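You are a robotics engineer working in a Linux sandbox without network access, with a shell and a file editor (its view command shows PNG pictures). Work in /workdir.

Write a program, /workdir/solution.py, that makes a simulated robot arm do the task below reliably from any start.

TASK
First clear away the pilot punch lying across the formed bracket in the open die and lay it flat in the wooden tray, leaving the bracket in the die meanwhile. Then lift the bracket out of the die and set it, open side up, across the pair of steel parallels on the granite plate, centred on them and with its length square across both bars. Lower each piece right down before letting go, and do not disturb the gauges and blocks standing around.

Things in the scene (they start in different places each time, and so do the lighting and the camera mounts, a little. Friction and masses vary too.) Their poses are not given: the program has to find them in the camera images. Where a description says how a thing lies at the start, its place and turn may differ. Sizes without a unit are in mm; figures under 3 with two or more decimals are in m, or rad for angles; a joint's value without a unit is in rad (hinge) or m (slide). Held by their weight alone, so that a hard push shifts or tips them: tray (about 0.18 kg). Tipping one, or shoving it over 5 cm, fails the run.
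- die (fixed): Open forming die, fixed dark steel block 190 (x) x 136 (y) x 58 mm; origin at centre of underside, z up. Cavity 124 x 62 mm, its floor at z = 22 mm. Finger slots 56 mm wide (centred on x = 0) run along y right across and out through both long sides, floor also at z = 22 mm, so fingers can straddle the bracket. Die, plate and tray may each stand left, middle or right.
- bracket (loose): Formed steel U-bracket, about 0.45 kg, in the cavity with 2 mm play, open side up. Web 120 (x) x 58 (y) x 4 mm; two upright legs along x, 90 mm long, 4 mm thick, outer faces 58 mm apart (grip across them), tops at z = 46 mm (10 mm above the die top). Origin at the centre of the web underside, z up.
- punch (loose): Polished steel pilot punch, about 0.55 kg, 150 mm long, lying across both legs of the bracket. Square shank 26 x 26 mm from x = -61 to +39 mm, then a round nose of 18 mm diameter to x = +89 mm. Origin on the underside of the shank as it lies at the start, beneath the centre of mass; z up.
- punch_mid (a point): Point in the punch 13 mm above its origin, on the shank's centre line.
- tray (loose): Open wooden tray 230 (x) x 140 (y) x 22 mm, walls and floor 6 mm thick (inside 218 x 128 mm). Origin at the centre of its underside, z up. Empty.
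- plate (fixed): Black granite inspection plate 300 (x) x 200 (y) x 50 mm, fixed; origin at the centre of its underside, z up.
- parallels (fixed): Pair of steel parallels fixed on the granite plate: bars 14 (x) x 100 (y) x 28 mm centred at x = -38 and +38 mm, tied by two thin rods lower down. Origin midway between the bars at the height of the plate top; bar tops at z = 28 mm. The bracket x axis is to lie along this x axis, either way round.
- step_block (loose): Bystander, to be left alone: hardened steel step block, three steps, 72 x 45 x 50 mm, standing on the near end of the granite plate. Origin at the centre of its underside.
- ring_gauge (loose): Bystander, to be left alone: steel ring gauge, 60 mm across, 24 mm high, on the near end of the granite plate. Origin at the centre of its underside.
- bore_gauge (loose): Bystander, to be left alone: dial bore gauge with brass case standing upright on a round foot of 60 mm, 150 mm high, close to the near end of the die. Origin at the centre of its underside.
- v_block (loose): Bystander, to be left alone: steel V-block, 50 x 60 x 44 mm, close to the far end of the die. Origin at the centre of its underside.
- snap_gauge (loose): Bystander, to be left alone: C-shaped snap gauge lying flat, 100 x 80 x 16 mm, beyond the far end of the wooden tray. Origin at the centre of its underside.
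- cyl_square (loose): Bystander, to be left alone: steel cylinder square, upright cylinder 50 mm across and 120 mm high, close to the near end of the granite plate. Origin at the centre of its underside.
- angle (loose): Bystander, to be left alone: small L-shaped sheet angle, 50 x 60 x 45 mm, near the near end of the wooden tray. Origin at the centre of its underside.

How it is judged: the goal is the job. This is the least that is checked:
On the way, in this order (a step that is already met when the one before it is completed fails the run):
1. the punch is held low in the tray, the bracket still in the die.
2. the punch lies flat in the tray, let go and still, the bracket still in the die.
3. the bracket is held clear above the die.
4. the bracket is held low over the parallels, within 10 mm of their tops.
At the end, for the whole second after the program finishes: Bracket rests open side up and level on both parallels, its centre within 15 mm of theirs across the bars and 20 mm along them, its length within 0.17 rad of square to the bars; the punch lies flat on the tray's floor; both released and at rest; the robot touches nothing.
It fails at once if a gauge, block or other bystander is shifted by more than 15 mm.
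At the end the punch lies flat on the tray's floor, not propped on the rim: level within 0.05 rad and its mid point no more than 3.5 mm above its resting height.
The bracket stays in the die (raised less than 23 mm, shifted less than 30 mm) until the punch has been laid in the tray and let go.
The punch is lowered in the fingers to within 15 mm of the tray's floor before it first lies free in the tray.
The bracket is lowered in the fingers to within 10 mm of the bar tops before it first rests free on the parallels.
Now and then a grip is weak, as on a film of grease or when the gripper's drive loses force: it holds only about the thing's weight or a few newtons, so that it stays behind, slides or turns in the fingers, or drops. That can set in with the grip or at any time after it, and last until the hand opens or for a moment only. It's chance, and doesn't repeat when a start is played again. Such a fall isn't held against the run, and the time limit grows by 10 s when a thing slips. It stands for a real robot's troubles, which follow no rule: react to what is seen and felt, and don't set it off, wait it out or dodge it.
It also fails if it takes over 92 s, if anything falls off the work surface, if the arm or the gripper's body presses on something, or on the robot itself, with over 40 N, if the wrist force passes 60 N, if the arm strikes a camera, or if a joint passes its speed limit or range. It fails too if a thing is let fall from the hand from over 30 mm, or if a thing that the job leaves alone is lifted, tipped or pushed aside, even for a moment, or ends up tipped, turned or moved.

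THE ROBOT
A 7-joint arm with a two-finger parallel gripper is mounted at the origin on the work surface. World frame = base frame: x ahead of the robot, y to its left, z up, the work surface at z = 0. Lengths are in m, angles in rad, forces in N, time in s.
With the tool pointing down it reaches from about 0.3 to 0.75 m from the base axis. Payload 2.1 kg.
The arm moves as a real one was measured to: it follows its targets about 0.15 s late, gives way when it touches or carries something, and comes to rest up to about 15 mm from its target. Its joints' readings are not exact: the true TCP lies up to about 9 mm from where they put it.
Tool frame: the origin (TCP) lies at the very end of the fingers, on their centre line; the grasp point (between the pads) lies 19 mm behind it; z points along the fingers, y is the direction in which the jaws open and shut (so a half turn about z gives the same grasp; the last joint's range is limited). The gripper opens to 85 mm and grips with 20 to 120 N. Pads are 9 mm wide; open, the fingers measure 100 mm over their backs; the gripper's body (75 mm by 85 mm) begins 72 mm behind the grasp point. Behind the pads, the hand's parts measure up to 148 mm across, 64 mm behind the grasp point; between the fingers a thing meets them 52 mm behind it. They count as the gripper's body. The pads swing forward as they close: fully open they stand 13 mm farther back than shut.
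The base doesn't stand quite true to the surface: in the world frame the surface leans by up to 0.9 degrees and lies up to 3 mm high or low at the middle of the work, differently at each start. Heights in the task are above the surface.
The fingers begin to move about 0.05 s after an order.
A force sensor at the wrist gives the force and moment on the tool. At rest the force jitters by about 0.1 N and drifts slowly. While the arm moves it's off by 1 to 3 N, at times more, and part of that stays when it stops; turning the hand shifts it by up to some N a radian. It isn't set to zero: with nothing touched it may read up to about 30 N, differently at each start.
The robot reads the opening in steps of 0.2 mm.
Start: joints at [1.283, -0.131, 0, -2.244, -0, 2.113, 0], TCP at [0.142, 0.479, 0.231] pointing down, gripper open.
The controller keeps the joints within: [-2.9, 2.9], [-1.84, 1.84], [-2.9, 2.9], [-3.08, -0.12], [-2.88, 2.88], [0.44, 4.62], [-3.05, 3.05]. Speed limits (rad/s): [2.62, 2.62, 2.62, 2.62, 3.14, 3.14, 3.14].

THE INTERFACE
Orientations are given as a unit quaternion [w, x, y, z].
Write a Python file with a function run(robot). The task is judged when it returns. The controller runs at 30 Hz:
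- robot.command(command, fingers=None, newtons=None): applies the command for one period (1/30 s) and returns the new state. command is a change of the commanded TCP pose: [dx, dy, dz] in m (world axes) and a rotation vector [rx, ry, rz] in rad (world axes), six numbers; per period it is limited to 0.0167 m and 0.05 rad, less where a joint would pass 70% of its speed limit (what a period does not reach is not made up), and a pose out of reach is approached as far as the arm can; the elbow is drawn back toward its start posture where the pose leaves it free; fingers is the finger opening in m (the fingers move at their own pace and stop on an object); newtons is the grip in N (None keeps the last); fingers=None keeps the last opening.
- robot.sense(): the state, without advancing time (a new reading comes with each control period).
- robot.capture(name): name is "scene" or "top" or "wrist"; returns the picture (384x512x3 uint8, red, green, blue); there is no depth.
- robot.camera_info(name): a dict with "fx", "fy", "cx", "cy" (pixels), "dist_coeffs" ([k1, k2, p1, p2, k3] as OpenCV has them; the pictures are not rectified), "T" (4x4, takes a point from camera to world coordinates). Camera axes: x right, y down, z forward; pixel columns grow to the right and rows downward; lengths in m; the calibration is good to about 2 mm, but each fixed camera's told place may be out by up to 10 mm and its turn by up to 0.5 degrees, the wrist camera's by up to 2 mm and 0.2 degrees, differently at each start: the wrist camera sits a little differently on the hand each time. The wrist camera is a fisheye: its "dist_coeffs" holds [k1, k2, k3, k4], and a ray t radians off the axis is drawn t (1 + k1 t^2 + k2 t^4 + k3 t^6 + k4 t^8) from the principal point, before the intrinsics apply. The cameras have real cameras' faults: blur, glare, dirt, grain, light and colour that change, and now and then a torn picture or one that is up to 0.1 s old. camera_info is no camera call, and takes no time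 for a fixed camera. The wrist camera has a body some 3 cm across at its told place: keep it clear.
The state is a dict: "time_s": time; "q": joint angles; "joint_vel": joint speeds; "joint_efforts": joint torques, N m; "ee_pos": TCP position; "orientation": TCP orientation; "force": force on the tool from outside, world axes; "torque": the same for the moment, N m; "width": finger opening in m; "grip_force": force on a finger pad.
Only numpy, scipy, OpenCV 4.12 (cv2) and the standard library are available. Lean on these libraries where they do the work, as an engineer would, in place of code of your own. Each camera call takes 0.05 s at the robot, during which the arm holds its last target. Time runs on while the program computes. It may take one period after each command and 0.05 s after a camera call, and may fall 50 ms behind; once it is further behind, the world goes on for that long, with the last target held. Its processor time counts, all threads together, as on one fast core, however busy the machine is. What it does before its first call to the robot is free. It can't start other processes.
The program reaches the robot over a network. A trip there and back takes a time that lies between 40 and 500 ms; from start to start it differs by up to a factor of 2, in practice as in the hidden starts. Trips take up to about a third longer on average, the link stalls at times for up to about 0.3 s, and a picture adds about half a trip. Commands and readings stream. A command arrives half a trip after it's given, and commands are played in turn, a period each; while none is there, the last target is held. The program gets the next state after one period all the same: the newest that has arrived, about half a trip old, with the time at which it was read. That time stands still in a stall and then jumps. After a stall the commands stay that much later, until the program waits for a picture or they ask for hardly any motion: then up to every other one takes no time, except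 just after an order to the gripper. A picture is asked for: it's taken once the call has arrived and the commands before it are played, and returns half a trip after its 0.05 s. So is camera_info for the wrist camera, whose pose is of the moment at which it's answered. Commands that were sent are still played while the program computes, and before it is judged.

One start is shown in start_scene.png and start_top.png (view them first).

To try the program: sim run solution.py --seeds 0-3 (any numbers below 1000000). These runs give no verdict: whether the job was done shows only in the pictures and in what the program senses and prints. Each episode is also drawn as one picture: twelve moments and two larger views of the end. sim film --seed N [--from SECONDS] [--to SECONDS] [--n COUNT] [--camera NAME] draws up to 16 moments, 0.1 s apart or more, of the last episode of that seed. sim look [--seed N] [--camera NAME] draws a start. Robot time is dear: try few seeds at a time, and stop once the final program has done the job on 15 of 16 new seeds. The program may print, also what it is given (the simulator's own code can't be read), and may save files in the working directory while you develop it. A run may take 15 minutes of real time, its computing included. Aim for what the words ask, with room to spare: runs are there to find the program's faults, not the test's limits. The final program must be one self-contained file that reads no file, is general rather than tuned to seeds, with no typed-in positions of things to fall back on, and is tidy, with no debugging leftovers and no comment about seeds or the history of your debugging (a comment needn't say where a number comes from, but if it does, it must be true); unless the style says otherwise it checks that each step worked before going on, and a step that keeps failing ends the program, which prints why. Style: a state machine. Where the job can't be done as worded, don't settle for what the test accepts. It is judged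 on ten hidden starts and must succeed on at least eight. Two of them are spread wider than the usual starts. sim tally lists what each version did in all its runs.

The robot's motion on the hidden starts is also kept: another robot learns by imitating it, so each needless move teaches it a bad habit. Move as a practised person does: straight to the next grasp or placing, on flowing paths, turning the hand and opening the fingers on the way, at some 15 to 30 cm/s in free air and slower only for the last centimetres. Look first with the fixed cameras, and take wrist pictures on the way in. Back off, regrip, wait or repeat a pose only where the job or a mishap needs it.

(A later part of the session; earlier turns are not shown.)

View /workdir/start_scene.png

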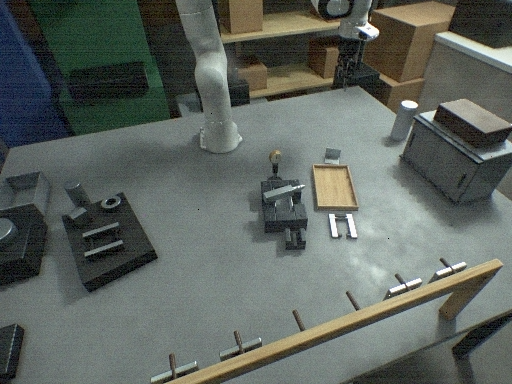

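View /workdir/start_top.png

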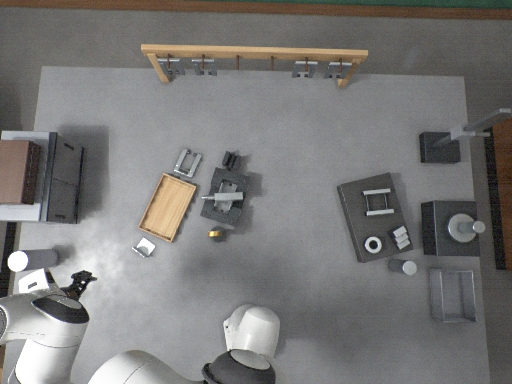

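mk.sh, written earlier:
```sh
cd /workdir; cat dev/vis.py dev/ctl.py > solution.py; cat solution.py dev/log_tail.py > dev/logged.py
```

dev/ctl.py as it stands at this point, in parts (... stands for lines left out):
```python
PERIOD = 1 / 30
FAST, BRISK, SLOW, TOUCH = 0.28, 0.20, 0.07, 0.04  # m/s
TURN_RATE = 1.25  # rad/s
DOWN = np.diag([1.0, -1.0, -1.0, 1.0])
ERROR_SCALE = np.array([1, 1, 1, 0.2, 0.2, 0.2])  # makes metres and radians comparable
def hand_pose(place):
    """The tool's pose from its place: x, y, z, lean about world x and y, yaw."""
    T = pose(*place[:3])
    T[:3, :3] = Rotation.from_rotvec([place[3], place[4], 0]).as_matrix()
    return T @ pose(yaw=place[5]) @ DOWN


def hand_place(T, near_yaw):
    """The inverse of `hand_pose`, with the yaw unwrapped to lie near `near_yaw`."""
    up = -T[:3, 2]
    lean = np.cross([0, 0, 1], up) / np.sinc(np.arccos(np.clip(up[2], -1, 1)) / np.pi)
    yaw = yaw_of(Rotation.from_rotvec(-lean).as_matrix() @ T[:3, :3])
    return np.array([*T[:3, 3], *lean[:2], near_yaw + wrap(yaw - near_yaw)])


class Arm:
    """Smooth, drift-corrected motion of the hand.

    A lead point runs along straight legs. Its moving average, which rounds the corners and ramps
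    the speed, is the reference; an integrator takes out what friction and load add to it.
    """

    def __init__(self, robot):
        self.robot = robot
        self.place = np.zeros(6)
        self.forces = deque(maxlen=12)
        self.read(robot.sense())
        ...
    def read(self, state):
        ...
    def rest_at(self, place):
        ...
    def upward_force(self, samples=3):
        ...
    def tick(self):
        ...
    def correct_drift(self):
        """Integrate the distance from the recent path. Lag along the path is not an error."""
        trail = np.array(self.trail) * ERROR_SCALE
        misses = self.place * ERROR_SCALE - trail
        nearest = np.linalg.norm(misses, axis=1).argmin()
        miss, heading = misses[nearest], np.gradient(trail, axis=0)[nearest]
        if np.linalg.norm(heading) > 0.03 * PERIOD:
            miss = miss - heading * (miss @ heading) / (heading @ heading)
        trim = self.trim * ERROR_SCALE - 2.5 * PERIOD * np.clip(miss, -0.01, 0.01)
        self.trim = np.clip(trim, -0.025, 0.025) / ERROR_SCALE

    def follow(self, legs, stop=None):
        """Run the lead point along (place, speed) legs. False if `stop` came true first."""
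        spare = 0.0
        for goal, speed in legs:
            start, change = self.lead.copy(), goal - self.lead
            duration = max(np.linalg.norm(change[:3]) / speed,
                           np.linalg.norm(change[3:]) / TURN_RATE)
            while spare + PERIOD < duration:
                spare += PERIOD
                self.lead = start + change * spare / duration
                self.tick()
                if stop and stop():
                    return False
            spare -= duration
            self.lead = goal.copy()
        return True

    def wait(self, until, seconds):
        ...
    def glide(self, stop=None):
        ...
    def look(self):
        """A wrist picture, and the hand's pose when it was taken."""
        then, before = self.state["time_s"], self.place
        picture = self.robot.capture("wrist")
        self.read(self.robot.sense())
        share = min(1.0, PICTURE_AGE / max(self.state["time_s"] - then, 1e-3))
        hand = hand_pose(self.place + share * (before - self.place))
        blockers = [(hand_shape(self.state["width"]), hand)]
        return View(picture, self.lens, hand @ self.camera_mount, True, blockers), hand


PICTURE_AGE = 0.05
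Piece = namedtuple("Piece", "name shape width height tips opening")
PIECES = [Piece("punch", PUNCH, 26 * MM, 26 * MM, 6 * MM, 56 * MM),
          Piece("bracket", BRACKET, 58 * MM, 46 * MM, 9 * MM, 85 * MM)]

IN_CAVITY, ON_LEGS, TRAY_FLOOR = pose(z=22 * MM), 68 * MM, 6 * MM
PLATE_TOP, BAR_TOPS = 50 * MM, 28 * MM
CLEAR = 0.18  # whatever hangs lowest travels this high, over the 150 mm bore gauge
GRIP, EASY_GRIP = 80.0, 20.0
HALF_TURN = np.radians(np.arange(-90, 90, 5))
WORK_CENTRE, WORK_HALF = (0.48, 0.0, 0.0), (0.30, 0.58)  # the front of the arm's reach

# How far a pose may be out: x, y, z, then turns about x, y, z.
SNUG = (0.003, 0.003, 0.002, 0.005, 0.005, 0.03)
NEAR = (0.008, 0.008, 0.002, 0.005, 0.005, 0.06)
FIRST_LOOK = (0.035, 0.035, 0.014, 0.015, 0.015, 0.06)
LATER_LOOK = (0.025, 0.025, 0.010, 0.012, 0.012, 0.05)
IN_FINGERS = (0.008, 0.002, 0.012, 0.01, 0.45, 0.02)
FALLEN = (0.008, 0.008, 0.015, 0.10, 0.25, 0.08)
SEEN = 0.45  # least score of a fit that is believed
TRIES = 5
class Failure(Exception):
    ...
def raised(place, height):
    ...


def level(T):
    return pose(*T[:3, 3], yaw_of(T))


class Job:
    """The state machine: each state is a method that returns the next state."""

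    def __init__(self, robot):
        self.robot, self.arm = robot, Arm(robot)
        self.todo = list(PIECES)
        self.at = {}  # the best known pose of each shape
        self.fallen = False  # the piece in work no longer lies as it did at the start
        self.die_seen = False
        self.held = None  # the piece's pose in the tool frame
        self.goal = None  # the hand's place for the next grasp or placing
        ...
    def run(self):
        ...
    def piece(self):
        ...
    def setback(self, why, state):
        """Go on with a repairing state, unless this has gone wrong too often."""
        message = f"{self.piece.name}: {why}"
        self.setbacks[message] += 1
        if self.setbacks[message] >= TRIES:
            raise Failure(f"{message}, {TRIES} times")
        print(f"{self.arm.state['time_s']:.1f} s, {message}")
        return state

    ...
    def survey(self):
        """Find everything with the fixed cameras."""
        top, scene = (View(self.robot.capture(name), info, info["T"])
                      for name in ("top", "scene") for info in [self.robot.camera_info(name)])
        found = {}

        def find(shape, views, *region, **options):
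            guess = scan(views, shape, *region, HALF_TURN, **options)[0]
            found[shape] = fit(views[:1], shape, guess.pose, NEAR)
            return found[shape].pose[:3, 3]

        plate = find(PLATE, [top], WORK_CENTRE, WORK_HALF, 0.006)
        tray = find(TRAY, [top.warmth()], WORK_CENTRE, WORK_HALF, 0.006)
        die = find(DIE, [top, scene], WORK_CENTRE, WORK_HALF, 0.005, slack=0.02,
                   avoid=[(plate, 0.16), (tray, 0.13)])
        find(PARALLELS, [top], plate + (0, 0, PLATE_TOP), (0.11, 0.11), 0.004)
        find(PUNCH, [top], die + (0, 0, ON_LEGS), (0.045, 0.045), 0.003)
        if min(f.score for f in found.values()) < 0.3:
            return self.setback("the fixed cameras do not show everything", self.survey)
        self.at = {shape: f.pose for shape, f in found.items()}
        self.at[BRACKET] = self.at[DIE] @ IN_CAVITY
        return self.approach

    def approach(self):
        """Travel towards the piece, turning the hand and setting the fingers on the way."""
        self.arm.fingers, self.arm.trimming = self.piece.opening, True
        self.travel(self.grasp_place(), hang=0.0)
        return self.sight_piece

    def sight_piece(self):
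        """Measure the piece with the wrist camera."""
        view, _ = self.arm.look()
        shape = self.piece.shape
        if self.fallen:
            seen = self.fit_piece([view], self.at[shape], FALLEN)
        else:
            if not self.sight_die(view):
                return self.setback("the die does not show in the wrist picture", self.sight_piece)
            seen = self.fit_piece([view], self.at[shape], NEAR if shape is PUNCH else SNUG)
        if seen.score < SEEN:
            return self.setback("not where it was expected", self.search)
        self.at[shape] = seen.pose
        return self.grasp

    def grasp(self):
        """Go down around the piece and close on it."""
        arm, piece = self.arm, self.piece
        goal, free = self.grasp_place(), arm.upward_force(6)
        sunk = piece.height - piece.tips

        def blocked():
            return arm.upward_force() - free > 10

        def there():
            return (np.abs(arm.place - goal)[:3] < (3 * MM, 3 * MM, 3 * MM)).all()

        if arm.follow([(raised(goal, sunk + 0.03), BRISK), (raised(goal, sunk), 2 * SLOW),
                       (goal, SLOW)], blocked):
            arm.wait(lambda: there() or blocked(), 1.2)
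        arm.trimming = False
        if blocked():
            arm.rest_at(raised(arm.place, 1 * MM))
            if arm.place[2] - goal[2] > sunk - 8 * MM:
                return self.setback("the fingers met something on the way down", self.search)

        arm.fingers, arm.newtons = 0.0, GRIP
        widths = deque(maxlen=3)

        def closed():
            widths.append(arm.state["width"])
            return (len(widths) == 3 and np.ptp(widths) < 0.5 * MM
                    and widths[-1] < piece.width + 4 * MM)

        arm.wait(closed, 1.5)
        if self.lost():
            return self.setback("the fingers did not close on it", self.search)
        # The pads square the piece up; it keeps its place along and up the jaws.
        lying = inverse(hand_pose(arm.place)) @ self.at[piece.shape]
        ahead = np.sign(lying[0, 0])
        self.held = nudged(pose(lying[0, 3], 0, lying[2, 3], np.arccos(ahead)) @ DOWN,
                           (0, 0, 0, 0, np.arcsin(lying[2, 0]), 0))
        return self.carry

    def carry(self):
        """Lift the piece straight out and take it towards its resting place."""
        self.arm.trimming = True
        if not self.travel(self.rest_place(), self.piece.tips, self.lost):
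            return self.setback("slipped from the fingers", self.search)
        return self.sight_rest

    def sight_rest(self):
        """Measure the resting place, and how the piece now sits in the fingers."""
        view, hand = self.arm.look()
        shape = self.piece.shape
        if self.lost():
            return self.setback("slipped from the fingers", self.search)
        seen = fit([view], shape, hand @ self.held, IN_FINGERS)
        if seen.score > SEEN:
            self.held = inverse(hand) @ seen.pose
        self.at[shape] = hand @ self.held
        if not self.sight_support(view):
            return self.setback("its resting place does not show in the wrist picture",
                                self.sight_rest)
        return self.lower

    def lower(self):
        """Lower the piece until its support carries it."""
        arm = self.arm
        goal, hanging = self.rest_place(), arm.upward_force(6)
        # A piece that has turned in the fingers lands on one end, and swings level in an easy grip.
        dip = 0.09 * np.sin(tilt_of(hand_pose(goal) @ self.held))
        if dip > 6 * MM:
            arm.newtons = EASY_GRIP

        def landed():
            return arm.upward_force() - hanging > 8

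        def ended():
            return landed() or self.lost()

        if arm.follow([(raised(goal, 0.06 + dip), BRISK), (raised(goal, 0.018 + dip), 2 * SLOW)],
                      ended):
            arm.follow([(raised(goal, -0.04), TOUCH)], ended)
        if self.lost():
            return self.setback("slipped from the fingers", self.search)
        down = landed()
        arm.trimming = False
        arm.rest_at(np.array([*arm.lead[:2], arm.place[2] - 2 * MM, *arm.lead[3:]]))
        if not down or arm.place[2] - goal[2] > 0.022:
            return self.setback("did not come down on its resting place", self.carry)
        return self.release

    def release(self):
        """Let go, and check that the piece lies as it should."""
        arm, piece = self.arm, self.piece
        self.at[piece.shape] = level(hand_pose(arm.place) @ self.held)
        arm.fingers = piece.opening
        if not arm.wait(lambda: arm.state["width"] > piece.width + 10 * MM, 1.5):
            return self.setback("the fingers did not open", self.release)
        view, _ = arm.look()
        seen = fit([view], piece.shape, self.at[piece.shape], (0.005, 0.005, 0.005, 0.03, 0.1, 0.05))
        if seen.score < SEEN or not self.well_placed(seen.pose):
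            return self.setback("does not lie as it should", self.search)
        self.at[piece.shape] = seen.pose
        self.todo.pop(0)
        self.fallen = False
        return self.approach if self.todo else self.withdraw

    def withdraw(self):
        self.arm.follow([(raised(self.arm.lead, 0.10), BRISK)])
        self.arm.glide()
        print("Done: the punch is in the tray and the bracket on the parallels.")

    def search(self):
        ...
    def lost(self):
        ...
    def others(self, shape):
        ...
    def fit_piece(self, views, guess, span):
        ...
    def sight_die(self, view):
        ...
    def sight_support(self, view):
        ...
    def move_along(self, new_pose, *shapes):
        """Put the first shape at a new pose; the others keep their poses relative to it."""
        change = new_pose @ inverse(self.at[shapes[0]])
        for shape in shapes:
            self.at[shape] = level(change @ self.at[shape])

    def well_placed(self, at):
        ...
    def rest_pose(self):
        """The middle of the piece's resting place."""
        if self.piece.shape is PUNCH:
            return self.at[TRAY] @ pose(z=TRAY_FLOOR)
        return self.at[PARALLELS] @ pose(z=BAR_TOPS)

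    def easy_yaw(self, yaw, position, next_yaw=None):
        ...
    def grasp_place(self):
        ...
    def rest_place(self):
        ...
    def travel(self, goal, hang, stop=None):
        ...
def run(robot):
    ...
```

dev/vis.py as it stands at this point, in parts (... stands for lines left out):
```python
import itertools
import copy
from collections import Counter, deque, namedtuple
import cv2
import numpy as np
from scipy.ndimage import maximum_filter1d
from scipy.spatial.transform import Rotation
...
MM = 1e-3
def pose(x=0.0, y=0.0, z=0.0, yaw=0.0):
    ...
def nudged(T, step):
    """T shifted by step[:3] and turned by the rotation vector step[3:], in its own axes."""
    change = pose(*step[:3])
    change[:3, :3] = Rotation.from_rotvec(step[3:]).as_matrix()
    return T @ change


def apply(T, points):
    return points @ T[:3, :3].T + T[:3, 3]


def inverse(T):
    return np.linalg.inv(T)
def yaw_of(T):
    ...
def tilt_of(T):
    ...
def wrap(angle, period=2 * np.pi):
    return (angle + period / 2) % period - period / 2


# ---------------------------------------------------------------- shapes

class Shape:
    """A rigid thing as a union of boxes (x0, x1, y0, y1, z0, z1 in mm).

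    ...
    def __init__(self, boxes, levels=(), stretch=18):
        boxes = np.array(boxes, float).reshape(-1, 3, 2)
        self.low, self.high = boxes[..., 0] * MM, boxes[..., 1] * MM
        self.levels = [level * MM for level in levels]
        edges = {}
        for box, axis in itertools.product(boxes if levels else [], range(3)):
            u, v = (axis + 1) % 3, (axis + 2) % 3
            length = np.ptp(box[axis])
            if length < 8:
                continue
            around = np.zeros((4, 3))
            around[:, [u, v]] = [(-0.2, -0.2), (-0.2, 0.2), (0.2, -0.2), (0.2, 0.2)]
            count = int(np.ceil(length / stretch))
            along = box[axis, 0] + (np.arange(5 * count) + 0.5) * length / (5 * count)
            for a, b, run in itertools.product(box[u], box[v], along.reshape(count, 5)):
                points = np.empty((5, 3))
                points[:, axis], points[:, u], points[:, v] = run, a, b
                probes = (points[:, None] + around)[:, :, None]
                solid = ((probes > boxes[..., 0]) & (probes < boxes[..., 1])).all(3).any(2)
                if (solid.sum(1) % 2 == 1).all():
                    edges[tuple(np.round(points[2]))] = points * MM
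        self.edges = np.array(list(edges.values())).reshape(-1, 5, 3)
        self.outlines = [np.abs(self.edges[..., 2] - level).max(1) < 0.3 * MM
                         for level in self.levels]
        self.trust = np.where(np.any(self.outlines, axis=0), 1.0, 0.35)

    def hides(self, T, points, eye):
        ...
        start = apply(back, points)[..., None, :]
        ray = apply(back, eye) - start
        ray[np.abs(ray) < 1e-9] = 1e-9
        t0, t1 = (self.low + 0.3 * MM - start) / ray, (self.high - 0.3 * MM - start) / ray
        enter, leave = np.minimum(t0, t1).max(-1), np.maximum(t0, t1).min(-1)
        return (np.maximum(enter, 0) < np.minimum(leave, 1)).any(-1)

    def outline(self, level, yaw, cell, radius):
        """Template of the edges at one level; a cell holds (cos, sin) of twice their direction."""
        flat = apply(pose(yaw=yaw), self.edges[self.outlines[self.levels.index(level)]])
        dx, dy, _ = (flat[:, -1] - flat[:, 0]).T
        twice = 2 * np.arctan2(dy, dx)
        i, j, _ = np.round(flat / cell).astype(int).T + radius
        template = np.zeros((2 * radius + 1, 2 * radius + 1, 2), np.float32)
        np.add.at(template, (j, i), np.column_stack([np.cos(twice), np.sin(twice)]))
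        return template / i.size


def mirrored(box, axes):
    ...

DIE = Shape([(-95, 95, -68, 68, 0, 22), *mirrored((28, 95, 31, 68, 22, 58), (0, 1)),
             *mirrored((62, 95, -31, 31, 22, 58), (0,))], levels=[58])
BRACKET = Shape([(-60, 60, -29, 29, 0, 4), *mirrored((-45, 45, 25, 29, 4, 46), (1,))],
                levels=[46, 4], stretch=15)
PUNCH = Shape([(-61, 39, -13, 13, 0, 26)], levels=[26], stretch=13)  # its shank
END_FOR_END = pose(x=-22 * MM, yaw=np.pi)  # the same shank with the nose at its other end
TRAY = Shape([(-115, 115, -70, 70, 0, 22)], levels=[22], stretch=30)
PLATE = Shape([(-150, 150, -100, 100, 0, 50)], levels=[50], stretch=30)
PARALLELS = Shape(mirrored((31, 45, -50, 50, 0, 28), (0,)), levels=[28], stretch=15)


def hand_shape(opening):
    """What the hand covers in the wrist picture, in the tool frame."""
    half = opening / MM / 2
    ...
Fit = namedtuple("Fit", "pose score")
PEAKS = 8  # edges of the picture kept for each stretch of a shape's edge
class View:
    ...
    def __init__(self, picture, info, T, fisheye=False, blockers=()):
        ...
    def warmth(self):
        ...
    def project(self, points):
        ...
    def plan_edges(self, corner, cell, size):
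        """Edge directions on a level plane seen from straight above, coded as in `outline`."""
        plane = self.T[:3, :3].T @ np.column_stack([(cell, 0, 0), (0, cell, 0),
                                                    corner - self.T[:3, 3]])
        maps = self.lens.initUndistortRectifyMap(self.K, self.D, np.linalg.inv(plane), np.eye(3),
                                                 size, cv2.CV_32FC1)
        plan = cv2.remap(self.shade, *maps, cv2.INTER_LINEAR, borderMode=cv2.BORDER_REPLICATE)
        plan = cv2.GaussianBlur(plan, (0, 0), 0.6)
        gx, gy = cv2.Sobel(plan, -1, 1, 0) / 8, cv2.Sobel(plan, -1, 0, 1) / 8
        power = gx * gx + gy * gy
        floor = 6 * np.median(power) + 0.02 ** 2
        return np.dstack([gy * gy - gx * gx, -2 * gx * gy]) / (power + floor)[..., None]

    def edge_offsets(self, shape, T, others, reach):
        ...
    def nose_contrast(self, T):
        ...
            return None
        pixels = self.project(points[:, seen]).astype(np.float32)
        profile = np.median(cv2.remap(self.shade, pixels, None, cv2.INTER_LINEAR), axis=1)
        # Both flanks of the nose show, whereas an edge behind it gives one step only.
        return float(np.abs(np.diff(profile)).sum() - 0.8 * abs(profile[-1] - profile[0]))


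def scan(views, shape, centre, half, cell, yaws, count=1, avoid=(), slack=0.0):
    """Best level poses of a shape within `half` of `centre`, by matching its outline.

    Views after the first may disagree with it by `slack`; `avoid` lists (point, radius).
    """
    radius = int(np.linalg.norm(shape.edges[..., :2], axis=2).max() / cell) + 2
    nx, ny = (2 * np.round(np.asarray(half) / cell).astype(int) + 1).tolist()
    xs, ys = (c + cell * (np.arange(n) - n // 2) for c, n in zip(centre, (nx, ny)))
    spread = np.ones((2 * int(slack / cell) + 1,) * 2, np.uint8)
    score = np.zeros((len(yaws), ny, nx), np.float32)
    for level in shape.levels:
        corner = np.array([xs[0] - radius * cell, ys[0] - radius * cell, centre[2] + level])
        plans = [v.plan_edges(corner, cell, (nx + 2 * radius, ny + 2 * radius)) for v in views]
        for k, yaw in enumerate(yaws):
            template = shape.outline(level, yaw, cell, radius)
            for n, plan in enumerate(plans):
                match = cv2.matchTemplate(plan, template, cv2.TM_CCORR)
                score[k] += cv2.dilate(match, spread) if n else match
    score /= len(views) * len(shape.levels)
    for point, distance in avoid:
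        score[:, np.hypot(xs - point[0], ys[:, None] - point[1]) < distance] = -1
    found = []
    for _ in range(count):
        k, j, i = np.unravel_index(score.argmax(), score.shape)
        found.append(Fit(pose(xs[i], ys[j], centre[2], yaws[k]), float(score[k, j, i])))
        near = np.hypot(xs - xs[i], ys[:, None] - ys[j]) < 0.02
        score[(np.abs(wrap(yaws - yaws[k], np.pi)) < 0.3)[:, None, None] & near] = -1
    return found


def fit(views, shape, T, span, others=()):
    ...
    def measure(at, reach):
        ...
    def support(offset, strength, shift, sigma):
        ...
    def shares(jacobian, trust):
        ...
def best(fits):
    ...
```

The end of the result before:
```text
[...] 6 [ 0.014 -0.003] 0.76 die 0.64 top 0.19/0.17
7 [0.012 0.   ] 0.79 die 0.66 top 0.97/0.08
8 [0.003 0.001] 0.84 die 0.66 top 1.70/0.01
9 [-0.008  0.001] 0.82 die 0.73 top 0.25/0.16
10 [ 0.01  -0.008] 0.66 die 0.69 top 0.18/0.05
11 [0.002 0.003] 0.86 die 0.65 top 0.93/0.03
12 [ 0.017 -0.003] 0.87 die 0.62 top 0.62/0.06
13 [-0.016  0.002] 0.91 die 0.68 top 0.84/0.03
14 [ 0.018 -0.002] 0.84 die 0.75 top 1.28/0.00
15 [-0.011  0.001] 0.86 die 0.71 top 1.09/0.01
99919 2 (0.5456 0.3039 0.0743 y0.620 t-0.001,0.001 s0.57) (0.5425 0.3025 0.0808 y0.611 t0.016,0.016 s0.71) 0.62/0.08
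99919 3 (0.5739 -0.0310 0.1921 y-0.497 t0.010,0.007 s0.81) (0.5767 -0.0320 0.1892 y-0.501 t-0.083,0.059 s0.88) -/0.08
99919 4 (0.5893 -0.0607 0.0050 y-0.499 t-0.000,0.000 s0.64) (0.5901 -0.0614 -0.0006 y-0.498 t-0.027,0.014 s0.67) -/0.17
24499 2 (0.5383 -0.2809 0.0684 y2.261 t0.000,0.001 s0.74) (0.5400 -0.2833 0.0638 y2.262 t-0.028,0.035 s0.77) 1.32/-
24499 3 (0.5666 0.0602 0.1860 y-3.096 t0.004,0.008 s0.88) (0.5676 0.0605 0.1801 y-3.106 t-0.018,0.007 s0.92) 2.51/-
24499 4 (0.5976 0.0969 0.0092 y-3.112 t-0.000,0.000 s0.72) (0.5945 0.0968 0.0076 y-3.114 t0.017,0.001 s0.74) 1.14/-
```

```bash
cd /workdir; cat > dev/ctl.py <<'E'


# ---------------------------------------------------------------- arm

PERIOD = 1 / 30
FAST, BRISK, EASY, SLOW, TOUCH = 0.27, 0.20, 0.14, 0.07, 0.04  # m/s
TURN_RATE = 1.25  # rad/s
PICTURE_AGE = 0.055  # s by which a picture is older than the reading that comes with it
DOWN = np.diag([1.0, -1.0, -1.0, 1.0])
ERROR_SCALE = np.array([1, 1, 1, 0.2, 0.2, 0.2])  # makes metres and radians comparable


def hand_pose(place):
    """The tool's pose from its place: x, y, z, lean about world x and y, yaw."""
    T = pose(*place[:3])
    T[:3, :3] = Rotation.from_rotvec([place[3], place[4], 0]).as_matrix()
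    return T @ pose(yaw=place[5]) @ DOWN


def hand_place(T, near_yaw):
    """The inverse of `hand_pose`, with the yaw unwrapped to lie near `near_yaw`."""
    lean = np.cross([0, 0, 1], -T[:3, 2]) / np.sinc(tilt_of(T @ DOWN) / np.pi)
    yaw = yaw_of(Rotation.from_rotvec(-lean).as_matrix() @ T[:3, :3])
    return np.array([*T[:3, 3], *lean[:2], near_yaw + wrap(yaw - near_yaw)])


def raised(place, height):
    return place + (0, 0, height, 0, 0, 0)


class Arm:
    """Smooth, drift-corrected motion of the hand.

    A lead point runs along straight legs. Its moving average, which rounds the corners and ramps
    the speed, is the reference. The command adds `drag`, the usual effect of joint friction, and
    `trim`, an integrator that takes out the remaining error while `precise` is set.
    """

    def __init__(self, robot):
        self.robot = robot
        self.place = np.zeros(6)
        self.lifts, self.grips = deque(maxlen=6), deque(maxlen=8)
        self.read(robot.sense())
        self.lens = robot.camera_info("wrist")
        self.camera_mount = inverse(hand_pose(self.place)) @ self.lens["T"]
        self.sent, self.trim, self.drag = self.place.copy(), np.zeros(6), np.zeros(6)
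        self.precise = False
        self.fingers = self.newtons = None  # orders to go with the next command
        self.rest_at(self.place)

    def read(self, state):
        self.state = state
        T = pose(*state["ee_pos"])
        T[:3, :3] = Rotation.from_quat(state["orientation"], scalar_first=True).as_matrix()
        self.place = hand_place(T, self.place[5])
        self.lifts.append(state["force"][2])
        self.grips.append(state["grip_force"])

    def upward_force(self, samples=3):
        return float(np.median(list(self.lifts)[-samples:]))

    def rest_at(self, place):
        """Drop the rest of the motion and hold this place."""
        self.lead = place.copy()
        self.window = deque([place.copy()] * 11, maxlen=11)
        self.trail = deque([place.copy()] * 9, maxlen=9)  # where the lagging arm ought to be

    def tick(self):
        """One control period."""
        velocity = (self.lead - self.window[0])[:3] / (len(self.window) * PERIOD)
        self.window.append(self.lead.copy())
        reference = np.mean(self.window, axis=0)
        self.trail.append(self.trail[-1] + 0.25 * (reference - self.trail[-1]))

        # Friction draws a sinking hand in towards the base and leans it; a rising one the reverse.
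        pace = np.hypot(np.linalg.norm(velocity), 0.02)
        out_x, out_y = reference[:2] / np.hypot(*reference[:2])
        sinking = np.array([0.007 * out_x, 0.007 * out_y, 0, 0.022 * out_y, -0.022 * out_x, 0])
        self.drag += min(0.3, 2.5 * pace) * (-velocity[2] / pace * sinking - self.drag)
        if not self.precise and pace > 0.05:
            self.trim *= 0.92

        step = reference + self.drag + self.trim - self.sent
        step /= max(1, np.linalg.norm(step[:3]) / 0.016, np.linalg.norm(step[3:]) / 0.049)
        turn = hand_pose(self.sent + step)[:3, :3] @ hand_pose(self.sent)[:3, :3].T
        self.sent = self.sent + step
        before = self.state["time_s"]
        self.read(self.robot.command([*step[:3], *Rotation.from_matrix(turn).as_rotvec()],
                                     self.fingers, self.newtons))
        self.fingers = self.newtons = None
        if self.precise and self.state["time_s"] > before:
            self.correct_drift()

    def correct_drift(self):
        """Integrate the distance from the recent path. Lag along the path is not an error."""
        trail = np.array(self.trail) * ERROR_SCALE
        misses = self.place * ERROR_SCALE - trail
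        nearest = np.linalg.norm(misses, axis=1).argmin()
        miss, heading = misses[nearest], np.gradient(trail, axis=0)[nearest]
        if np.linalg.norm(heading) > 0.03 * PERIOD:
            miss = miss - heading * (miss @ heading) / (heading @ heading)
        trim = self.trim * ERROR_SCALE - 2.2 * PERIOD * np.clip(miss, -0.005, 0.005)
        self.trim = np.clip(trim, -0.02, 0.02) / ERROR_SCALE

    def follow(self, legs, stop=None):
        """Run the lead point along (place, speed) legs. False if `stop` came true first."""
        elapsed = 0.0
        for goal, speed in legs:
            start, change = self.lead.copy(), goal - self.lead
            duration = max(np.linalg.norm(change[:3]) / speed,
                           np.linalg.norm(change[3:]) / TURN_RATE)
            while elapsed + PERIOD < duration:
                elapsed += PERIOD
                self.lead = start + change * elapsed / duration
                self.tick()
                if stop and stop():
                    return False
            elapsed -= duration
            self.lead = goal.copy()
        return True

    def wait(self, seconds, until=None):
        """Let the hand catch up with the lead point. True if `until` came true in time."""
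        for _ in range(round(seconds / PERIOD)):
            self.tick()
            if until and until():
                return True
        return False

    def look(self):
        """A wrist picture, and the hand's pose when it was taken."""
        then, before = self.state["time_s"], self.place
        picture = self.robot.capture("wrist")
        self.read(self.robot.sense())
        share = min(1.0, PICTURE_AGE / max(self.state["time_s"] - then, 1e-3))
        hand = hand_pose(self.place + share * (before - self.place))
        blockers = [(hand_shape(self.state["width"]), hand)]
        return View(picture, self.lens, hand @ self.camera_mount, True, blockers), hand


# ---------------------------------------------------------------- the job

# width: across the gripped faces; tips: height of the fingertips above the piece's underside;
# opening: of the fingers on the way in and out; middle: of its length, along its x axis.
Piece = namedtuple("Piece", "name shape width height tips opening middle")
PIECES = [Piece("punch", PUNCH, 26 * MM, 26 * MM, 6 * MM, 54 * MM, 14 * MM),
          Piece("bracket", BRACKET, 58 * MM, 46 * MM, 10 * MM, 85 * MM, 0.0)]

CAVITY_FLOOR, LEG_TOPS, TRAY_FLOOR = 22 * MM, 68 * MM, 6 * MM
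PLATE_TOP, BAR_TOPS = 50 * MM, 28 * MM
CLEAR = 0.18  # whatever hangs lowest travels this high, over the 150 mm bore gauge
GRIP = 60.0  # N
HALF_TURN = np.radians(np.arange(-90, 90, 5))
WORK_CENTRE, WORK_HALF = (0.48, 0.0, 0.0), (0.30, 0.58)  # the front of the arm's reach
SEARCH_STEPS = [(0.03, 0), (0.15, 0), (-0.05, 0.13), (-0.05, -0.13)]  # in the hand's heading

# How far a pose may be out, in its own axes: x, y, z, then turns about x, y, z.
SNUG = (0.003, 0.003, 0.002, 0.005, 0.005, 0.03)
NEAR = (0.008, 0.008, 0.002, 0.005, 0.005, 0.06)
FIRST_LOOK = (0.035, 0.035, 0.014, 0.015, 0.015, 0.06)
LATER_LOOK = (0.025, 0.025, 0.010, 0.012, 0.012, 0.05)
TRAY_LOOK = (0.030, 0.030, 0.001, 0.005, 0.005, 0.08)  # colour is too soft to tell the height
IN_FINGERS = (0.006, 0.002, 0.005, 0.005, 0.03, 0.02)
SLID = (0.008, 0.002, 0.012, 0.005, 0.20, 0.02)
LET_GO = (0.006, 0.004, 0.005, 0.02, 0.06, 0.04)
FALLEN = (0.008, 0.008, 0.012, 0.08, 0.20, 0.08)
SEEN = 0.45  # least score of a fit that is believed
TRIES = 5


class Failure(Exception):
    pass


class Job:
    """The state machine: each state is a method that returns the next state.

    survey, then for each piece: approach, sight_piece, grasp, carry, sight_rest, lower, release;
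    then withdraw. A mishap leads through search back to approach.
    """

    def __init__(self, robot):
        self.robot, self.arm = robot, Arm(robot)
        self.todo = list(PIECES)
        self.at = {}  # the best known pose of each shape
        self.first_top = None  # the top camera's view of the start
        self.top_error = None  # from where the top camera puts things to where the hand finds them
        self.fallen = False  # the piece in work no longer lies as it did at the start
        self.held = None  # its pose in the tool frame
        self.setbacks = Counter()

    def run(self):
        state = self.survey
        while state:
            state = state()

    @property
    def piece(self):
        return self.todo[0]

    def setback(self, why, state):
        """Go on with a repairing state, unless the same has gone wrong too often."""
        message = f"{self.piece.name}: {why}"
        self.setbacks[message] += 1
        if self.setbacks[message] >= TRIES:
            raise Failure(f"{message} ({TRIES} times)")
        print(f"{self.arm.state['time_s']:.1f} s, {message}")
        return state

    # ------------------------------------------------------------ states

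    def survey(self):
        """Find everything with the fixed cameras."""
        top, scene = self.fixed_view("top"), self.fixed_view("scene")
        found = {}

        def find(shape, views, *region, **options):
            guess = scan(views, shape, *region, **options)[0]
            found[shape] = fit(views[:1], shape, guess, NEAR)
            return found[shape].pose[:3, 3]

        plate = find(PLATE, [top], WORK_CENTRE, WORK_HALF, 0.006)
        tray = find(TRAY, [top.warmth()], WORK_CENTRE, WORK_HALF, 0.006)
        die = find(DIE, [top, scene], WORK_CENTRE, WORK_HALF, 0.005, slack=0.02,
                   avoid=[(plate, 0.16), (tray, 0.13)])
        find(PARALLELS, [top], plate + (0, 0, PLATE_TOP), (0.11, 0.11), 0.004)
        find(PUNCH, [top], die + (0, 0, LEG_TOPS), (0.045, 0.045), 0.003)
        if min(f.score for f in found.values()) < 0.35:
            return self.setback("the fixed cameras do not show everything", self.survey)
        self.first_top = top
        self.at = {shape: f.pose for shape, f in found.items()}
        self.at[BRACKET] = self.at[DIE] @ pose(z=CAVITY_FLOOR)
        self.at[PUNCH] = self.nose_first(top, self.at[PUNCH])
        return self.approach

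    def approach(self):
        """Travel towards the piece, turning the hand and setting the fingers on the way."""
        self.arm.fingers = self.piece.opening
        self.travel(self.grasp_place(), hang=0.0)
        return self.sight_piece

    def sight_piece(self):
        """Measure the piece with the wrist camera."""
        view, _ = self.arm.look()
        shape = self.piece.shape
        if not self.fallen and not self.sight_die(view):
            self.arm.wait(0.3)
            return self.setback("the die does not show in the wrist picture", self.sight_piece)
        span = FALLEN if self.fallen else NEAR if shape is PUNCH else SNUG
        seen = fit([view], shape, self.at[shape], span, self.others(shape))
        if seen.score < SEEN:
            return self.setback("not where it was expected", self.search)
        self.at[shape] = self.nose_first(view, seen.pose) if shape is PUNCH else seen.pose
        return self.grasp

    def grasp(self):
        """Go down around the piece and close on it."""
        arm, piece = self.arm, self.piece
        goal, free = self.grasp_place(), arm.upward_force(6)
        sunk = piece.height - piece.tips
        widths = deque(maxlen=3)

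        def blocked():
            return arm.upward_force() - free > 9

        def there():
            return (np.abs(arm.place - goal)[:3] < 3.5 * MM).all()

        def closed():
            widths.append(arm.state["width"])
            return len(widths) == 3 and np.ptp(widths) < 0.5 * MM and widths[0] < piece.width + MM

        arm.precise = True
        if arm.follow([(raised(goal, sunk + 0.025), BRISK), (raised(goal, sunk), EASY),
                       (goal, SLOW)], blocked):
            arm.wait(1.2, lambda: there() or blocked())
        arm.precise = False
        if blocked():
            arm.rest_at(raised(arm.place, 2 * MM))
            if arm.place[2] - goal[2] > sunk - 8 * MM:
                return self.setback("the fingers met something on the way down", self.search)

        arm.fingers, arm.newtons = 0.0, GRIP
        if not arm.wait(1.5, closed) or self.lost():
            return self.setback("the fingers did not close on it", self.search)
        # The pads square the piece up; it keeps its place along them and its pitch.
        lying = inverse(hand_pose(arm.place)) @ self.at[piece.shape]
        square = pose(lying[0, 3], 0, lying[2, 3], 0 if lying[0, 0] > 0 else np.pi) @ DOWN
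        self.held = square @ pitched(np.arcsin(lying[2, 0]))
        # Stay where the closing fingers have drawn the hand, so as not to drag the piece sideways.
        arm.rest_at(np.array([*arm.place[:2], *arm.lead[2:]]))
        return self.carry

    def carry(self):
        """Lift the piece straight out and take it towards its resting place."""
        arm = self.arm
        free = arm.upward_force()

        def snagged():
            return arm.place[2] < 0.12 and free - arm.upward_force() > 35

        lowest = apply(self.held, self.piece.shape.edges)[..., 2].max()
        if self.travel(self.rest_place(), lowest, lambda: self.lost() or snagged()):
            return self.sight_rest
        if self.lost():
            return self.setback("slipped from the fingers", self.search)
        arm.rest_at(arm.place)
        return self.setback("snagged on being lifted", self.search)

    def sight_rest(self):
        """Measure the resting place, and how the piece now sits in the fingers."""
        view, hand = self.arm.look()
        if self.lost():
            return self.setback("slipped from the fingers", self.search)
        self.sight_held(view, hand)
        if not self.sight_support(view):
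            self.arm.wait(0.3)
            return self.setback("its resting place does not show in the wrist picture",
                                self.sight_rest)
        return self.lower

    def lower(self):
        """Lower the piece until its support carries it."""
        arm = self.arm
        goal, hanging = self.rest_place(), arm.upward_force(6)
        dip = 0.08 * np.sin(tilt_of(hand_pose(goal) @ self.held))

        def borne():
            return arm.upward_force() - hanging

        def landed():
            # A piece that has turned in the fingers lands early, on one end: press it level.
            return borne() > (18 if arm.place[2] - goal[2] > 0.012 else 7.5)

        arm.precise = True
        if not arm.follow([(raised(goal, 0.045 + dip), BRISK), (raised(goal, 0.016 + dip), EASY)],
                          lambda: borne() > 9 or self.lost()):
            arm.rest_at(np.array([*goal[:2], arm.place[2], *goal[3:]]))
        arm.follow([(raised(goal, -0.034), TOUCH)], lambda: landed() or self.lost())
        arm.precise = False
        if self.lost():
            return self.setback("slipped from the fingers", self.search)
        arm.rest_at(np.array([*goal[:2], arm.place[2] - 5 * MM, *goal[3:]]))
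        if borne() < 3 or arm.place[2] - goal[2] > 0.022:
            return self.setback("did not come down on its resting place", self.carry)
        return self.release

    def release(self):
        """Let go, and check that the piece lies as it should."""
        arm, piece = self.arm, self.piece
        self.at[piece.shape] = level(hand_pose(arm.place) @ self.held)
        arm.fingers = piece.opening
        if not arm.wait(1.5, lambda: arm.state["width"] > piece.width + 8 * MM):
            return self.setback("the fingers did not open", self.release)
        if not any(self.well_placed(arm.look()[0]) for _ in range(2)):
            return self.setback("does not lie as it should", self.search)
        self.todo.pop(0)
        self.fallen = False
        return self.approach if self.todo else self.withdraw

    def withdraw(self):
        self.arm.follow([(raised(self.arm.lead, 0.10), BRISK)])
        self.arm.wait(0.4)
        print("Done: the punch is in the tray and the bracket on the parallels.")

    def search(self):
        """Open the hand and look for the piece around the spot where it was lost."""
        arm, shape = self.arm, self.piece.shape
        arm.fingers, self.fallen = self.piece.opening, True
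        spot = pose(*arm.place[:2], CLEAR + self.at[DIE][2, 3], arm.lead[5])
        if arm.lead[2] < spot[2, 3] - 0.03:
            arm.wait(0.2)
            arm.follow([(raised(arm.lead, spot[2, 3] - 0.03 - arm.lead[2]), BRISK)])
        for step in SEARCH_STEPS:
            point = apply(spot, np.array([*step, 0]))
            point[:2] *= np.clip(np.hypot(*point[:2]), 0.33, 0.73) / np.hypot(*point[:2])
            arm.follow([(np.array([*point, 0, 0, arm.lead[5]]), BRISK)])
            arm.wait(0.45)
            seen = self.find_fallen(*arm.look())
            if seen.score > 0.6:
                self.at[shape] = seen.pose
                return self.approach
        raise Failure(f"{self.piece.name}: not found lying so that the hand can take it")

    # ------------------------------------------------------------ seeing and feeling

    def lost(self):
        """The fingers have closed on nothing, or no longer press on anything."""
        return self.arm.state["width"] < self.piece.width - 12 * MM or max(self.arm.grips) < 0.3

    def fixed_view(self, name):
        info = self.robot.camera_info(name)
        return View(self.robot.capture(name), info, info["T"])

    def others(self, shape):
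        """What may hide the shape. The tray is open and hides nothing."""
        return [(other, at) for other, at in self.at.items() if other not in (shape, TRAY)]

    def move_along(self, new_pose, *shapes):
        """Put the first shape at a new pose; the others keep their poses relative to it."""
        change = new_pose @ inverse(self.at[shapes[0]])
        for shape in shapes:
            self.at[shape] = level(change @ self.at[shape])

    def nose_first(self, view, shank):
        """The punch's pose from its shank's, which is the same end for end."""
        def merit(T):
            contrast = view.nose_contrast(T)
            # Lying across both legs, it has its centre of mass near the die's centre line.
            aside = 0 if self.fallen else abs((inverse(self.at[DIE]) @ T)[1, 3])
            return (0.3 if contrast is None else contrast) - 20 * aside

        return max([shank, shank @ END_FOR_END], key=merit)

    def sight_die(self, view):
        """Measure the die, and with it what lies in it. The first time, its shift is also the
        best guess at the top camera's error everywhere else."""
        first = self.top_error is None
        seen = fit([view], DIE, self.at[DIE], FIRST_LOOK if first else LATER_LOOK, self.others(DIE))
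        if seen.score < SEEN:
            return False
        if first:
            self.top_error = pose(*(seen.pose - self.at[DIE])[:3, 3])
            for shape in (TRAY, PLATE, PARALLELS):
                self.at[shape] = self.top_error @ self.at[shape]
        self.move_along(level(seen.pose), DIE, *(piece.shape for piece in self.todo))
        return True

    def sight_held(self, view, hand):
        """Update the piece's pose in the fingers, where it may have slid or turned."""
        shape, gripped = self.piece.shape, hand @ self.held
        seen = fit([view], shape, gripped, IN_FINGERS)
        if seen.score < 0.62:
            pads = pose(z=self.piece.height - 8 * MM)
            turned = best(fit([view], shape, gripped @ pads @ pitched(pitch) @ inverse(pads), SLID)
                          for pitch in np.linspace(-1.05, 1.05, 7))
            if turned.score > seen.score + 0.12:
                seen = turned
        if seen.score > SEEN:
            self.held = inverse(hand) @ seen.pose
        self.at[shape] = hand @ self.held

    def sight_support(self, view):
        """Measure the tray, or the plate: the held bracket hides the parallels, but the top camera
        has shown where they stand on it."""
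        if self.piece.shape is PUNCH:
            view, span, shapes = view.warmth(), TRAY_LOOK, [TRAY]
        else:
            span, shapes = LATER_LOOK, [PLATE, PARALLELS]
        seen = fit([view], shapes[0], self.at[shapes[0]], span, self.others(shapes[0]))
        if seen.score > SEEN:
            self.move_along(seen.pose, *shapes)
        return seen.score > SEEN

    def well_placed(self, view):
        shape = self.piece.shape
        seen = fit([view], shape, self.at[shape], LET_GO)
        if seen.score < SEEN or tilt_of(seen.pose) > 0.1:
            return False
        self.at[shape] = seen.pose
        if shape is PUNCH:
            ends = apply(inverse(self.at[TRAY]) @ seen.pose, np.array([(-61, 0, 0), (89, 0, 0)]) * MM)
            return (np.abs(ends[:, :2]) < (105 * MM, 50 * MM)).all()
        bars = fit([view], PARALLELS, self.at[PARALLELS], (0.012, 0.012, *SNUG[2:]),
                   [(shape, seen.pose)])
        lie = inverse(bars.pose if bars.score > 0.55 else self.at[PARALLELS]) @ seen.pose
        return (abs(lie[0, 3]) < 12 * MM and abs(lie[1, 3]) < 16 * MM
                and abs(wrap(yaw_of(lie), np.pi)) < 0.13)

    def find_fallen(self, view, hand):
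        """The best fit of the piece lying anywhere below the hand."""
        shape, table = self.piece.shape, self.at[DIE][2, 3]
        guesses = [self.at[shape]]
        for height in (0.003, 0.025, PLATE_TOP, 0.073):
            guesses += scan([view], shape, (*hand[:2, 3], table + height), (0.17, 0.17), 0.004, 3)
        fits = [fit([view], shape, guess, FALLEN, self.others(shape)) for guess in guesses]
        return best(Fit(f.pose, f.score - self.doubt(f.pose)) for f in fits)

    def doubt(self, at):
        """How unlikely it is that the piece lies at this pose: it would float or be sunk in
        something, or the top camera showed the like there at the start."""
        shape = self.piece.shape
        points = apply(at, shape.edges[:, 2])
        table = self.at[DIE][2, 3]
        ground = np.full(len(points), table)
        for other, where in [*self.others(shape), (TRAY_WALLS, self.at[TRAY])]:
            ground = np.maximum(ground, other.top_under(where, points))
        gap = np.percentile(points[:, 2] - ground, 8)
        misfit = max(0.0, abs(gap) - 0.012) * 15
        if np.linalg.norm((at - self.at[DIE])[:2, 3]) < 0.05:
            return misfit
        before = fit([self.first_top], shape, inverse(self.top_error) @ at, NEAR)
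        return misfit + max(0.0, before.score - 0.5)

    # ------------------------------------------------------------ planning

    def rest_pose(self):
        """The middle of the piece's resting place."""
        if self.piece.shape is PUNCH:
            return self.at[TRAY] @ pose(z=TRAY_FLOOR)
        return self.at[PARALLELS] @ pose(z=BAR_TOPS)

    def grasp_place(self):
        """Over the centre of mass, with the yaw that takes least turning now and in carrying."""
        at = self.at[self.piece.shape]
        tips = apply(at, np.array([0, 0, self.piece.tips]))
        bearing, later = np.arctan2(tips[1], tips[0]), outward_yaw(self.rest_pose())
        options = [yaw for yaw in outward_yaw(at) + np.pi * np.arange(-1, 2)
                   if abs(yaw - bearing) < 2.6]
        yaw = min(options, key=lambda yaw: 1.2 * abs(yaw - self.arm.lead[5]) + abs(yaw - later))
        return np.array([*tips, 0, 0, yaw])

    def rest_place(self):
        """Where the hand must be for the piece to lie in its resting place. The hand leans to make
        up for a piece that has turned in the fingers."""
        rest = self.rest_pose()
        yaw = outward_yaw(rest)
        upright = hand_pose([0, 0, 0, 0, 0, yaw]) @ self.held
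        pitch = -np.arcsin(upright[2, 0])
        made_up = np.clip(pitch, -0.35, 0.35) if abs(pitch) > 0.08 else 0.0
        lying = pose(*rest[:3, 3], yaw + (0 if self.held[0, 0] > 0 else np.pi))
        lying = lying @ pose(x=-self.piece.middle)
        lean = made_up * -lying[:2, 1]
        return np.array([*apply(lying, inverse(self.held)[:3, 3]), *lean, yaw])

    def travel(self, goal, hang, stop=None):
        """Arc up and over, and start down towards the goal, slowly enough there for a picture.

        `hang` is how far the load reaches below the fingertips.
        """
        arm = self.arm
        start, top = arm.lead.copy(), CLEAR + hang + self.at[DIE][2, 3]
        above = raised(goal, top - goal[2])
        distance = np.linalg.norm((goal - start)[:2])
        legs = []
        if start[2] < top - 0.085:
            legs.append((raised(start, 0.03), EASY if stop else FAST))
            start = raised(start, top - 0.05 - start[2])
            legs.append((start, FAST))
        end = above + (start - above) * (1, 1, 0, 0, 0, 0) * min(1, 0.035 / max(distance, MM))
        for share in np.linspace(0, 1, int(distance / 0.04) + 2)[1:]:
            point = start + share * (end - start)
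            point[2] = top + (1 - share) * max(0, start[2] - top) + 0.06 * share * (1 - share)
            # Keep well out from the base, where the arm would fold up.
            point[:2] *= max(1, min(0.36, np.hypot(*end[:2])) / np.hypot(*point[:2]))
            legs.append((point, FAST))
        legs += [(raised(above, -0.012), 0.16), (raised(above, -0.045), 0.08)]
        return arm.follow(legs, stop)


def run(robot):
    try:
        Job(robot).run()
    except Failure as failure:
        print(f"Stopped. {failure}")
E
python3 - <<'E'
s=open('dev/vis.py').read()
s=s.replace('''def apply(T, points):''','''def pitched(angle):
    return nudged(np.eye(4), (0, 0, 0, 0, angle, 0))


def level(T):
    return pose(*T[:3, 3], yaw_of(T))


def apply(T, points):''')
s=s.replace('''% period - period / 2
''','''% period - period / 2


def outward_yaw(T):
    """The yaw of the end of T's x axis that points away from the robot's base."""
    bearing = np.arctan2(T[1, 3], T[0, 3])
    return bearing + wrap(yaw_of(T) - bearing, np.pi)
''')
s=s.replace('''    def outline(self''','''    def top_under(self, T, points):
        """The height of this shape, at the level pose T, under or over each world point."""
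        local = apply(inverse(T), points)[:, None, :2]
        over = ((local > self.low[:, :2]) & (local < self.high[:, :2])).all(2)
        return T[2, 3] + np.where(over, self.high[:, 2], -np.inf).max(1)

    def outline(self''')
s=s.replace("PLATE = Shape","""TRAY_WALLS = Shape([(-115, 115, -70, 70, 0, 6), *mirrored((-115, 115, 64, 70, 6, 22), (1,)),
                    *mirrored((109, 115, -64, 64, 6, 22), (0,))])
PLATE = Shape""")
s=s.replace("levels=[22], stretch=30)\n","levels=[22], stretch=30)  # its patch of colour\n")
s=s.replace("cell, yaws, count=1,","cell, count=1,")
s=s.replace("    radius = int(np.linalg","    yaws = np.radians(np.arange(-90, 90, 5))\n    radius = int(np.linalg")
s=s.replace("    score /= len(views) * len(shape.levels)\n","")
s=s.replace("found.append(Fit(pose(xs[i], ys[j], centre[2], yaws[k]), float(score[k, j, i])))","found.append(pose(xs[i], ys[j], centre[2], yaws[k]))")
s=s.replace("for level in shape.levels:","for height, outline in zip(shape.levels, shape.outlines):").replace("centre[2] + level]","centre[2] + height]").replace("shape.outline(level, yaw, cell, radius)","shape.template(outline, yaw, cell, radius)")
s=s.replace("def outline(self, level, yaw","def template(self, outline, yaw").replace("self.edges[self.outlines[self.levels.index(level)]]","self.edges[outline]").replace("Template of the edges at one level; a cell holds (cos, sin) of twice their direction.","An outline from above; a cell holds (cos, sin) of twice the edge's direction.").replace("as in `outline`","as in `template`")
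s=s.replace("[level * MM for level in levels]","[height * MM for height in levels]").replace("2] - level).max(1)","2] - height).max(1)").replace("for level in self.levels]","for height in self.levels]")
open('dev/vis.py','w').write(s)
s=open('dev/ctl.py').read()
s=s.replace("HALF_TURN = np.radians(np.arange(-90, 90, 5))\n","")
open('dev/ctl.py','w').write(s)
E
sh dev/mk.sh; sim run dev/logged.py --seeds 1-4
```

```text
seed 1: ran (25.93 s, 0.79 s of it while the program computed)
  peaks (forces smoothed over 0.04 s; joint_speed as a share of its limit): {'wrist_N': 15.34, 'joint_speed': 0.26}
  printed:
      0.0 survey plate 0.77 tray 0.75 die 0.61 bars 0.83 punch 0.81
      4.3 sight_piece die 0.71[12 -27 1 t0.01] punch 0.76[-1 1 -0 t0.00]
      4.5 grasp err [ 0.  0.  1. 12. -5. -2.] w 23.4
    6.5 s, punch: slipped from the fingers
      8.3 sight_piece punch 0.91[-0 -3 -4 t0.14]
      8.4 grasp err [ 0.  0.  1. -1. -7. -2.] w 23.9
     12.2 sight_rest punch 0.79[1 -1 3 t0.02] tray 0.88[8 5 0 t0.00]
     12.3 lower err [  3.  -2.  -6. -11.  -8.   5.]
     14.0 release punch 0.76[-3 -0 -1 t0.02]
     16.8 sight_piece die 0.79[3 -0 0 t0.01] bracket 0.80[1 1 -0 t0.00]
     17.0 grasp err [ 0.  0.  1. 10.  0.  1.] w 56.1
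     22.1 sight_rest bracket 0.79[-1 -2 0 t0.03] plate 0.81[8 13 -3 t0.00]
     22.2 lower err [ 5.  2.  5.  2. -7. -1.]
     23.3 release bracket 0.78[0 -0 0 t0.01] bars 0.66[-2 0 1 t0.00]
    Done: the punch is in the tray and the bracket on the parallels.
    key 24499
    END off [ 8.2  2.1 28.5] yaw 0.007 0.75 0.82
seed 2: ran (20.62 s, 0.46 s of it while the program computed)
  peaks (forces smoothed over 0.04 s; joint_speed as a share of its limit): {'wrist_N': 23.46, 'joint_speed': 0.48}
  printed:
      0.0 survey plate 0.75 tray 0.73 die 0.64 bars 0.86 punch 0.80
      3.8 sight_piece die 0.62[-2 -6 2 t0.01] punch 0.85[-1 -1 -0 t0.00]
      4.0 grasp err [ 0.  0.  0. 16. -2. -2.] w 23.4
      7.7 sight_rest punch 0.86[2 -1 -2 t0.03] tray 0.85[4 8 1 t0.00]
      7.8 lower err [ 2.  2.  0.  2. -4. -3.]
      9.2 release punch 0.72[0 -1 -3 t0.01]
     12.1 sight_piece die 0.77[-1 -1 -1 t0.00] bracket 0.56[1 -1 0 t0.00]
     12.3 grasp err [ 0.  0.  1.  9. -3.  0.] w 56.1
     16.8 sight_rest bracket 0.77[-0 -0 -1 t0.02] plate 0.89[-2 -9 -16 t0.00]
     17.0 lower err [ 2. -3. 11. -4. -3. -0.]
     17.8 release bracket 0.70[-1 -0 1 t0.02] bars 0.62[-2 1 0 t0.00]
    Done: the punch is in the tray and the bracket on the parallels.
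    key 89068
    END off [ 6.1 -7.  28.2] yaw -0.004 0.78 0.82
seed 3: ran (23.97 s, 0.5 s of it while the program computed)
  peaks (forces smoothed over 0.04 s; joint_speed as a share of its limit): {'wrist_N': 11.14, 'joint_speed': 0.39}
  printed:
      0.0 survey plate 0.75 tray 0.82 die 0.65 bars 0.88 punch 0.78
      5.0 sight_piece die 0.76[0 -5 -2 t0.01] punch 0.84[-1 1 -1 t0.00]
      5.1 grasp err [  0.   0.  -1.  17. -15.  -2.] w 23.4
      9.1 sight_rest punch 0.87[2 -1 -4 t0.03] tray 0.73[10 6 1 t0.00]
      9.3 lower err [ 2. -1. -1. -3. -6. -3.]
     10.8 release punch 0.66[1 0 0 t0.01]
     14.1 sight_piece die 0.75[0 1 0 t0.01] bracket 0.77[1 1 1 t0.00]
     14.2 grasp err [  0.   0.   1.   7. -10.   0.] w 55.8
     20.2 sight_rest bracket 0.70[-0 -0 -3 t0.02] plate 0.78[10 12 -4 t0.01]
     20.3 lower err [ 4.  3.  7.  0. -6. -1.]
     21.3 release bracket 0.80[1 -1 2 t0.02] bars 0.55[-2 -2 -0 t0.00]
    Done: the punch is in the tray and the bracket on the parallels.
    key 63888
    END off [ 7.7  2.2 28.9] yaw -0.025 0.91 0.83
seed 4: ran (19.81 s, 0.52 s of it while the program computed)
  peaks (forces smoothed over 0.04 s; joint_speed as a share of its limit): {'wrist_N': 12.78, 'joint_speed': 0.54}
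  printed:
      0.0 survey plate 0.61 tray 0.76 die 0.63 bars 0.88 punch 0.88
      3.4 sight_piece die 0.65[18 -5 0 t0.01] punch 0.81[-1 1 -1 t0.00]
      3.5 grasp err [ 0.  0. -1. 14.  9. -4.] w 23.9
      7.5 sight_rest punch 0.94[0 -0 2 t0.04] tray 0.86[-2 6 1 t0.00]
      7.8 lower err [ 2.  1.  2.  4. -8. -0.]
      9.1 release punch 0.73[-3 0 -1 t0.01]
     11.6 sight_piece die 0.74[-1 1 0 t0.01] bracket 0.65[1 1 1 t0.00]
     11.7 grasp err [ 0.  0.  1.  6. -0.  0.] w 56.1
     15.9 sight_rest bracket 0.75[-3 -0 0 t0.01] plate 0.94[-6 -17 -2 t0.01]
     16.0 lower err [ 4. -2.  6. -0. -4.  5.]
     17.0 release bracket 0.77[-0 -0 1 t0.02] bars 0.77[1 13 0 t0.00]
    Done: the punch is in the tray and the bracket on the parallels.
    key 99300
    END off [  0.8 -13.8  28.6] yaw 0.016 0.79 0.78
seed 1 drawn, picture: /workdir/pics/film_28_1.png
seed 2 drawn, picture: /workdir/pics/film_28_2.png
seed 3 drawn, picture: /workdir/pics/film_28_3.png
seed 4 drawn, picture: /workdir/pics/film_28_4.png
4 run
```

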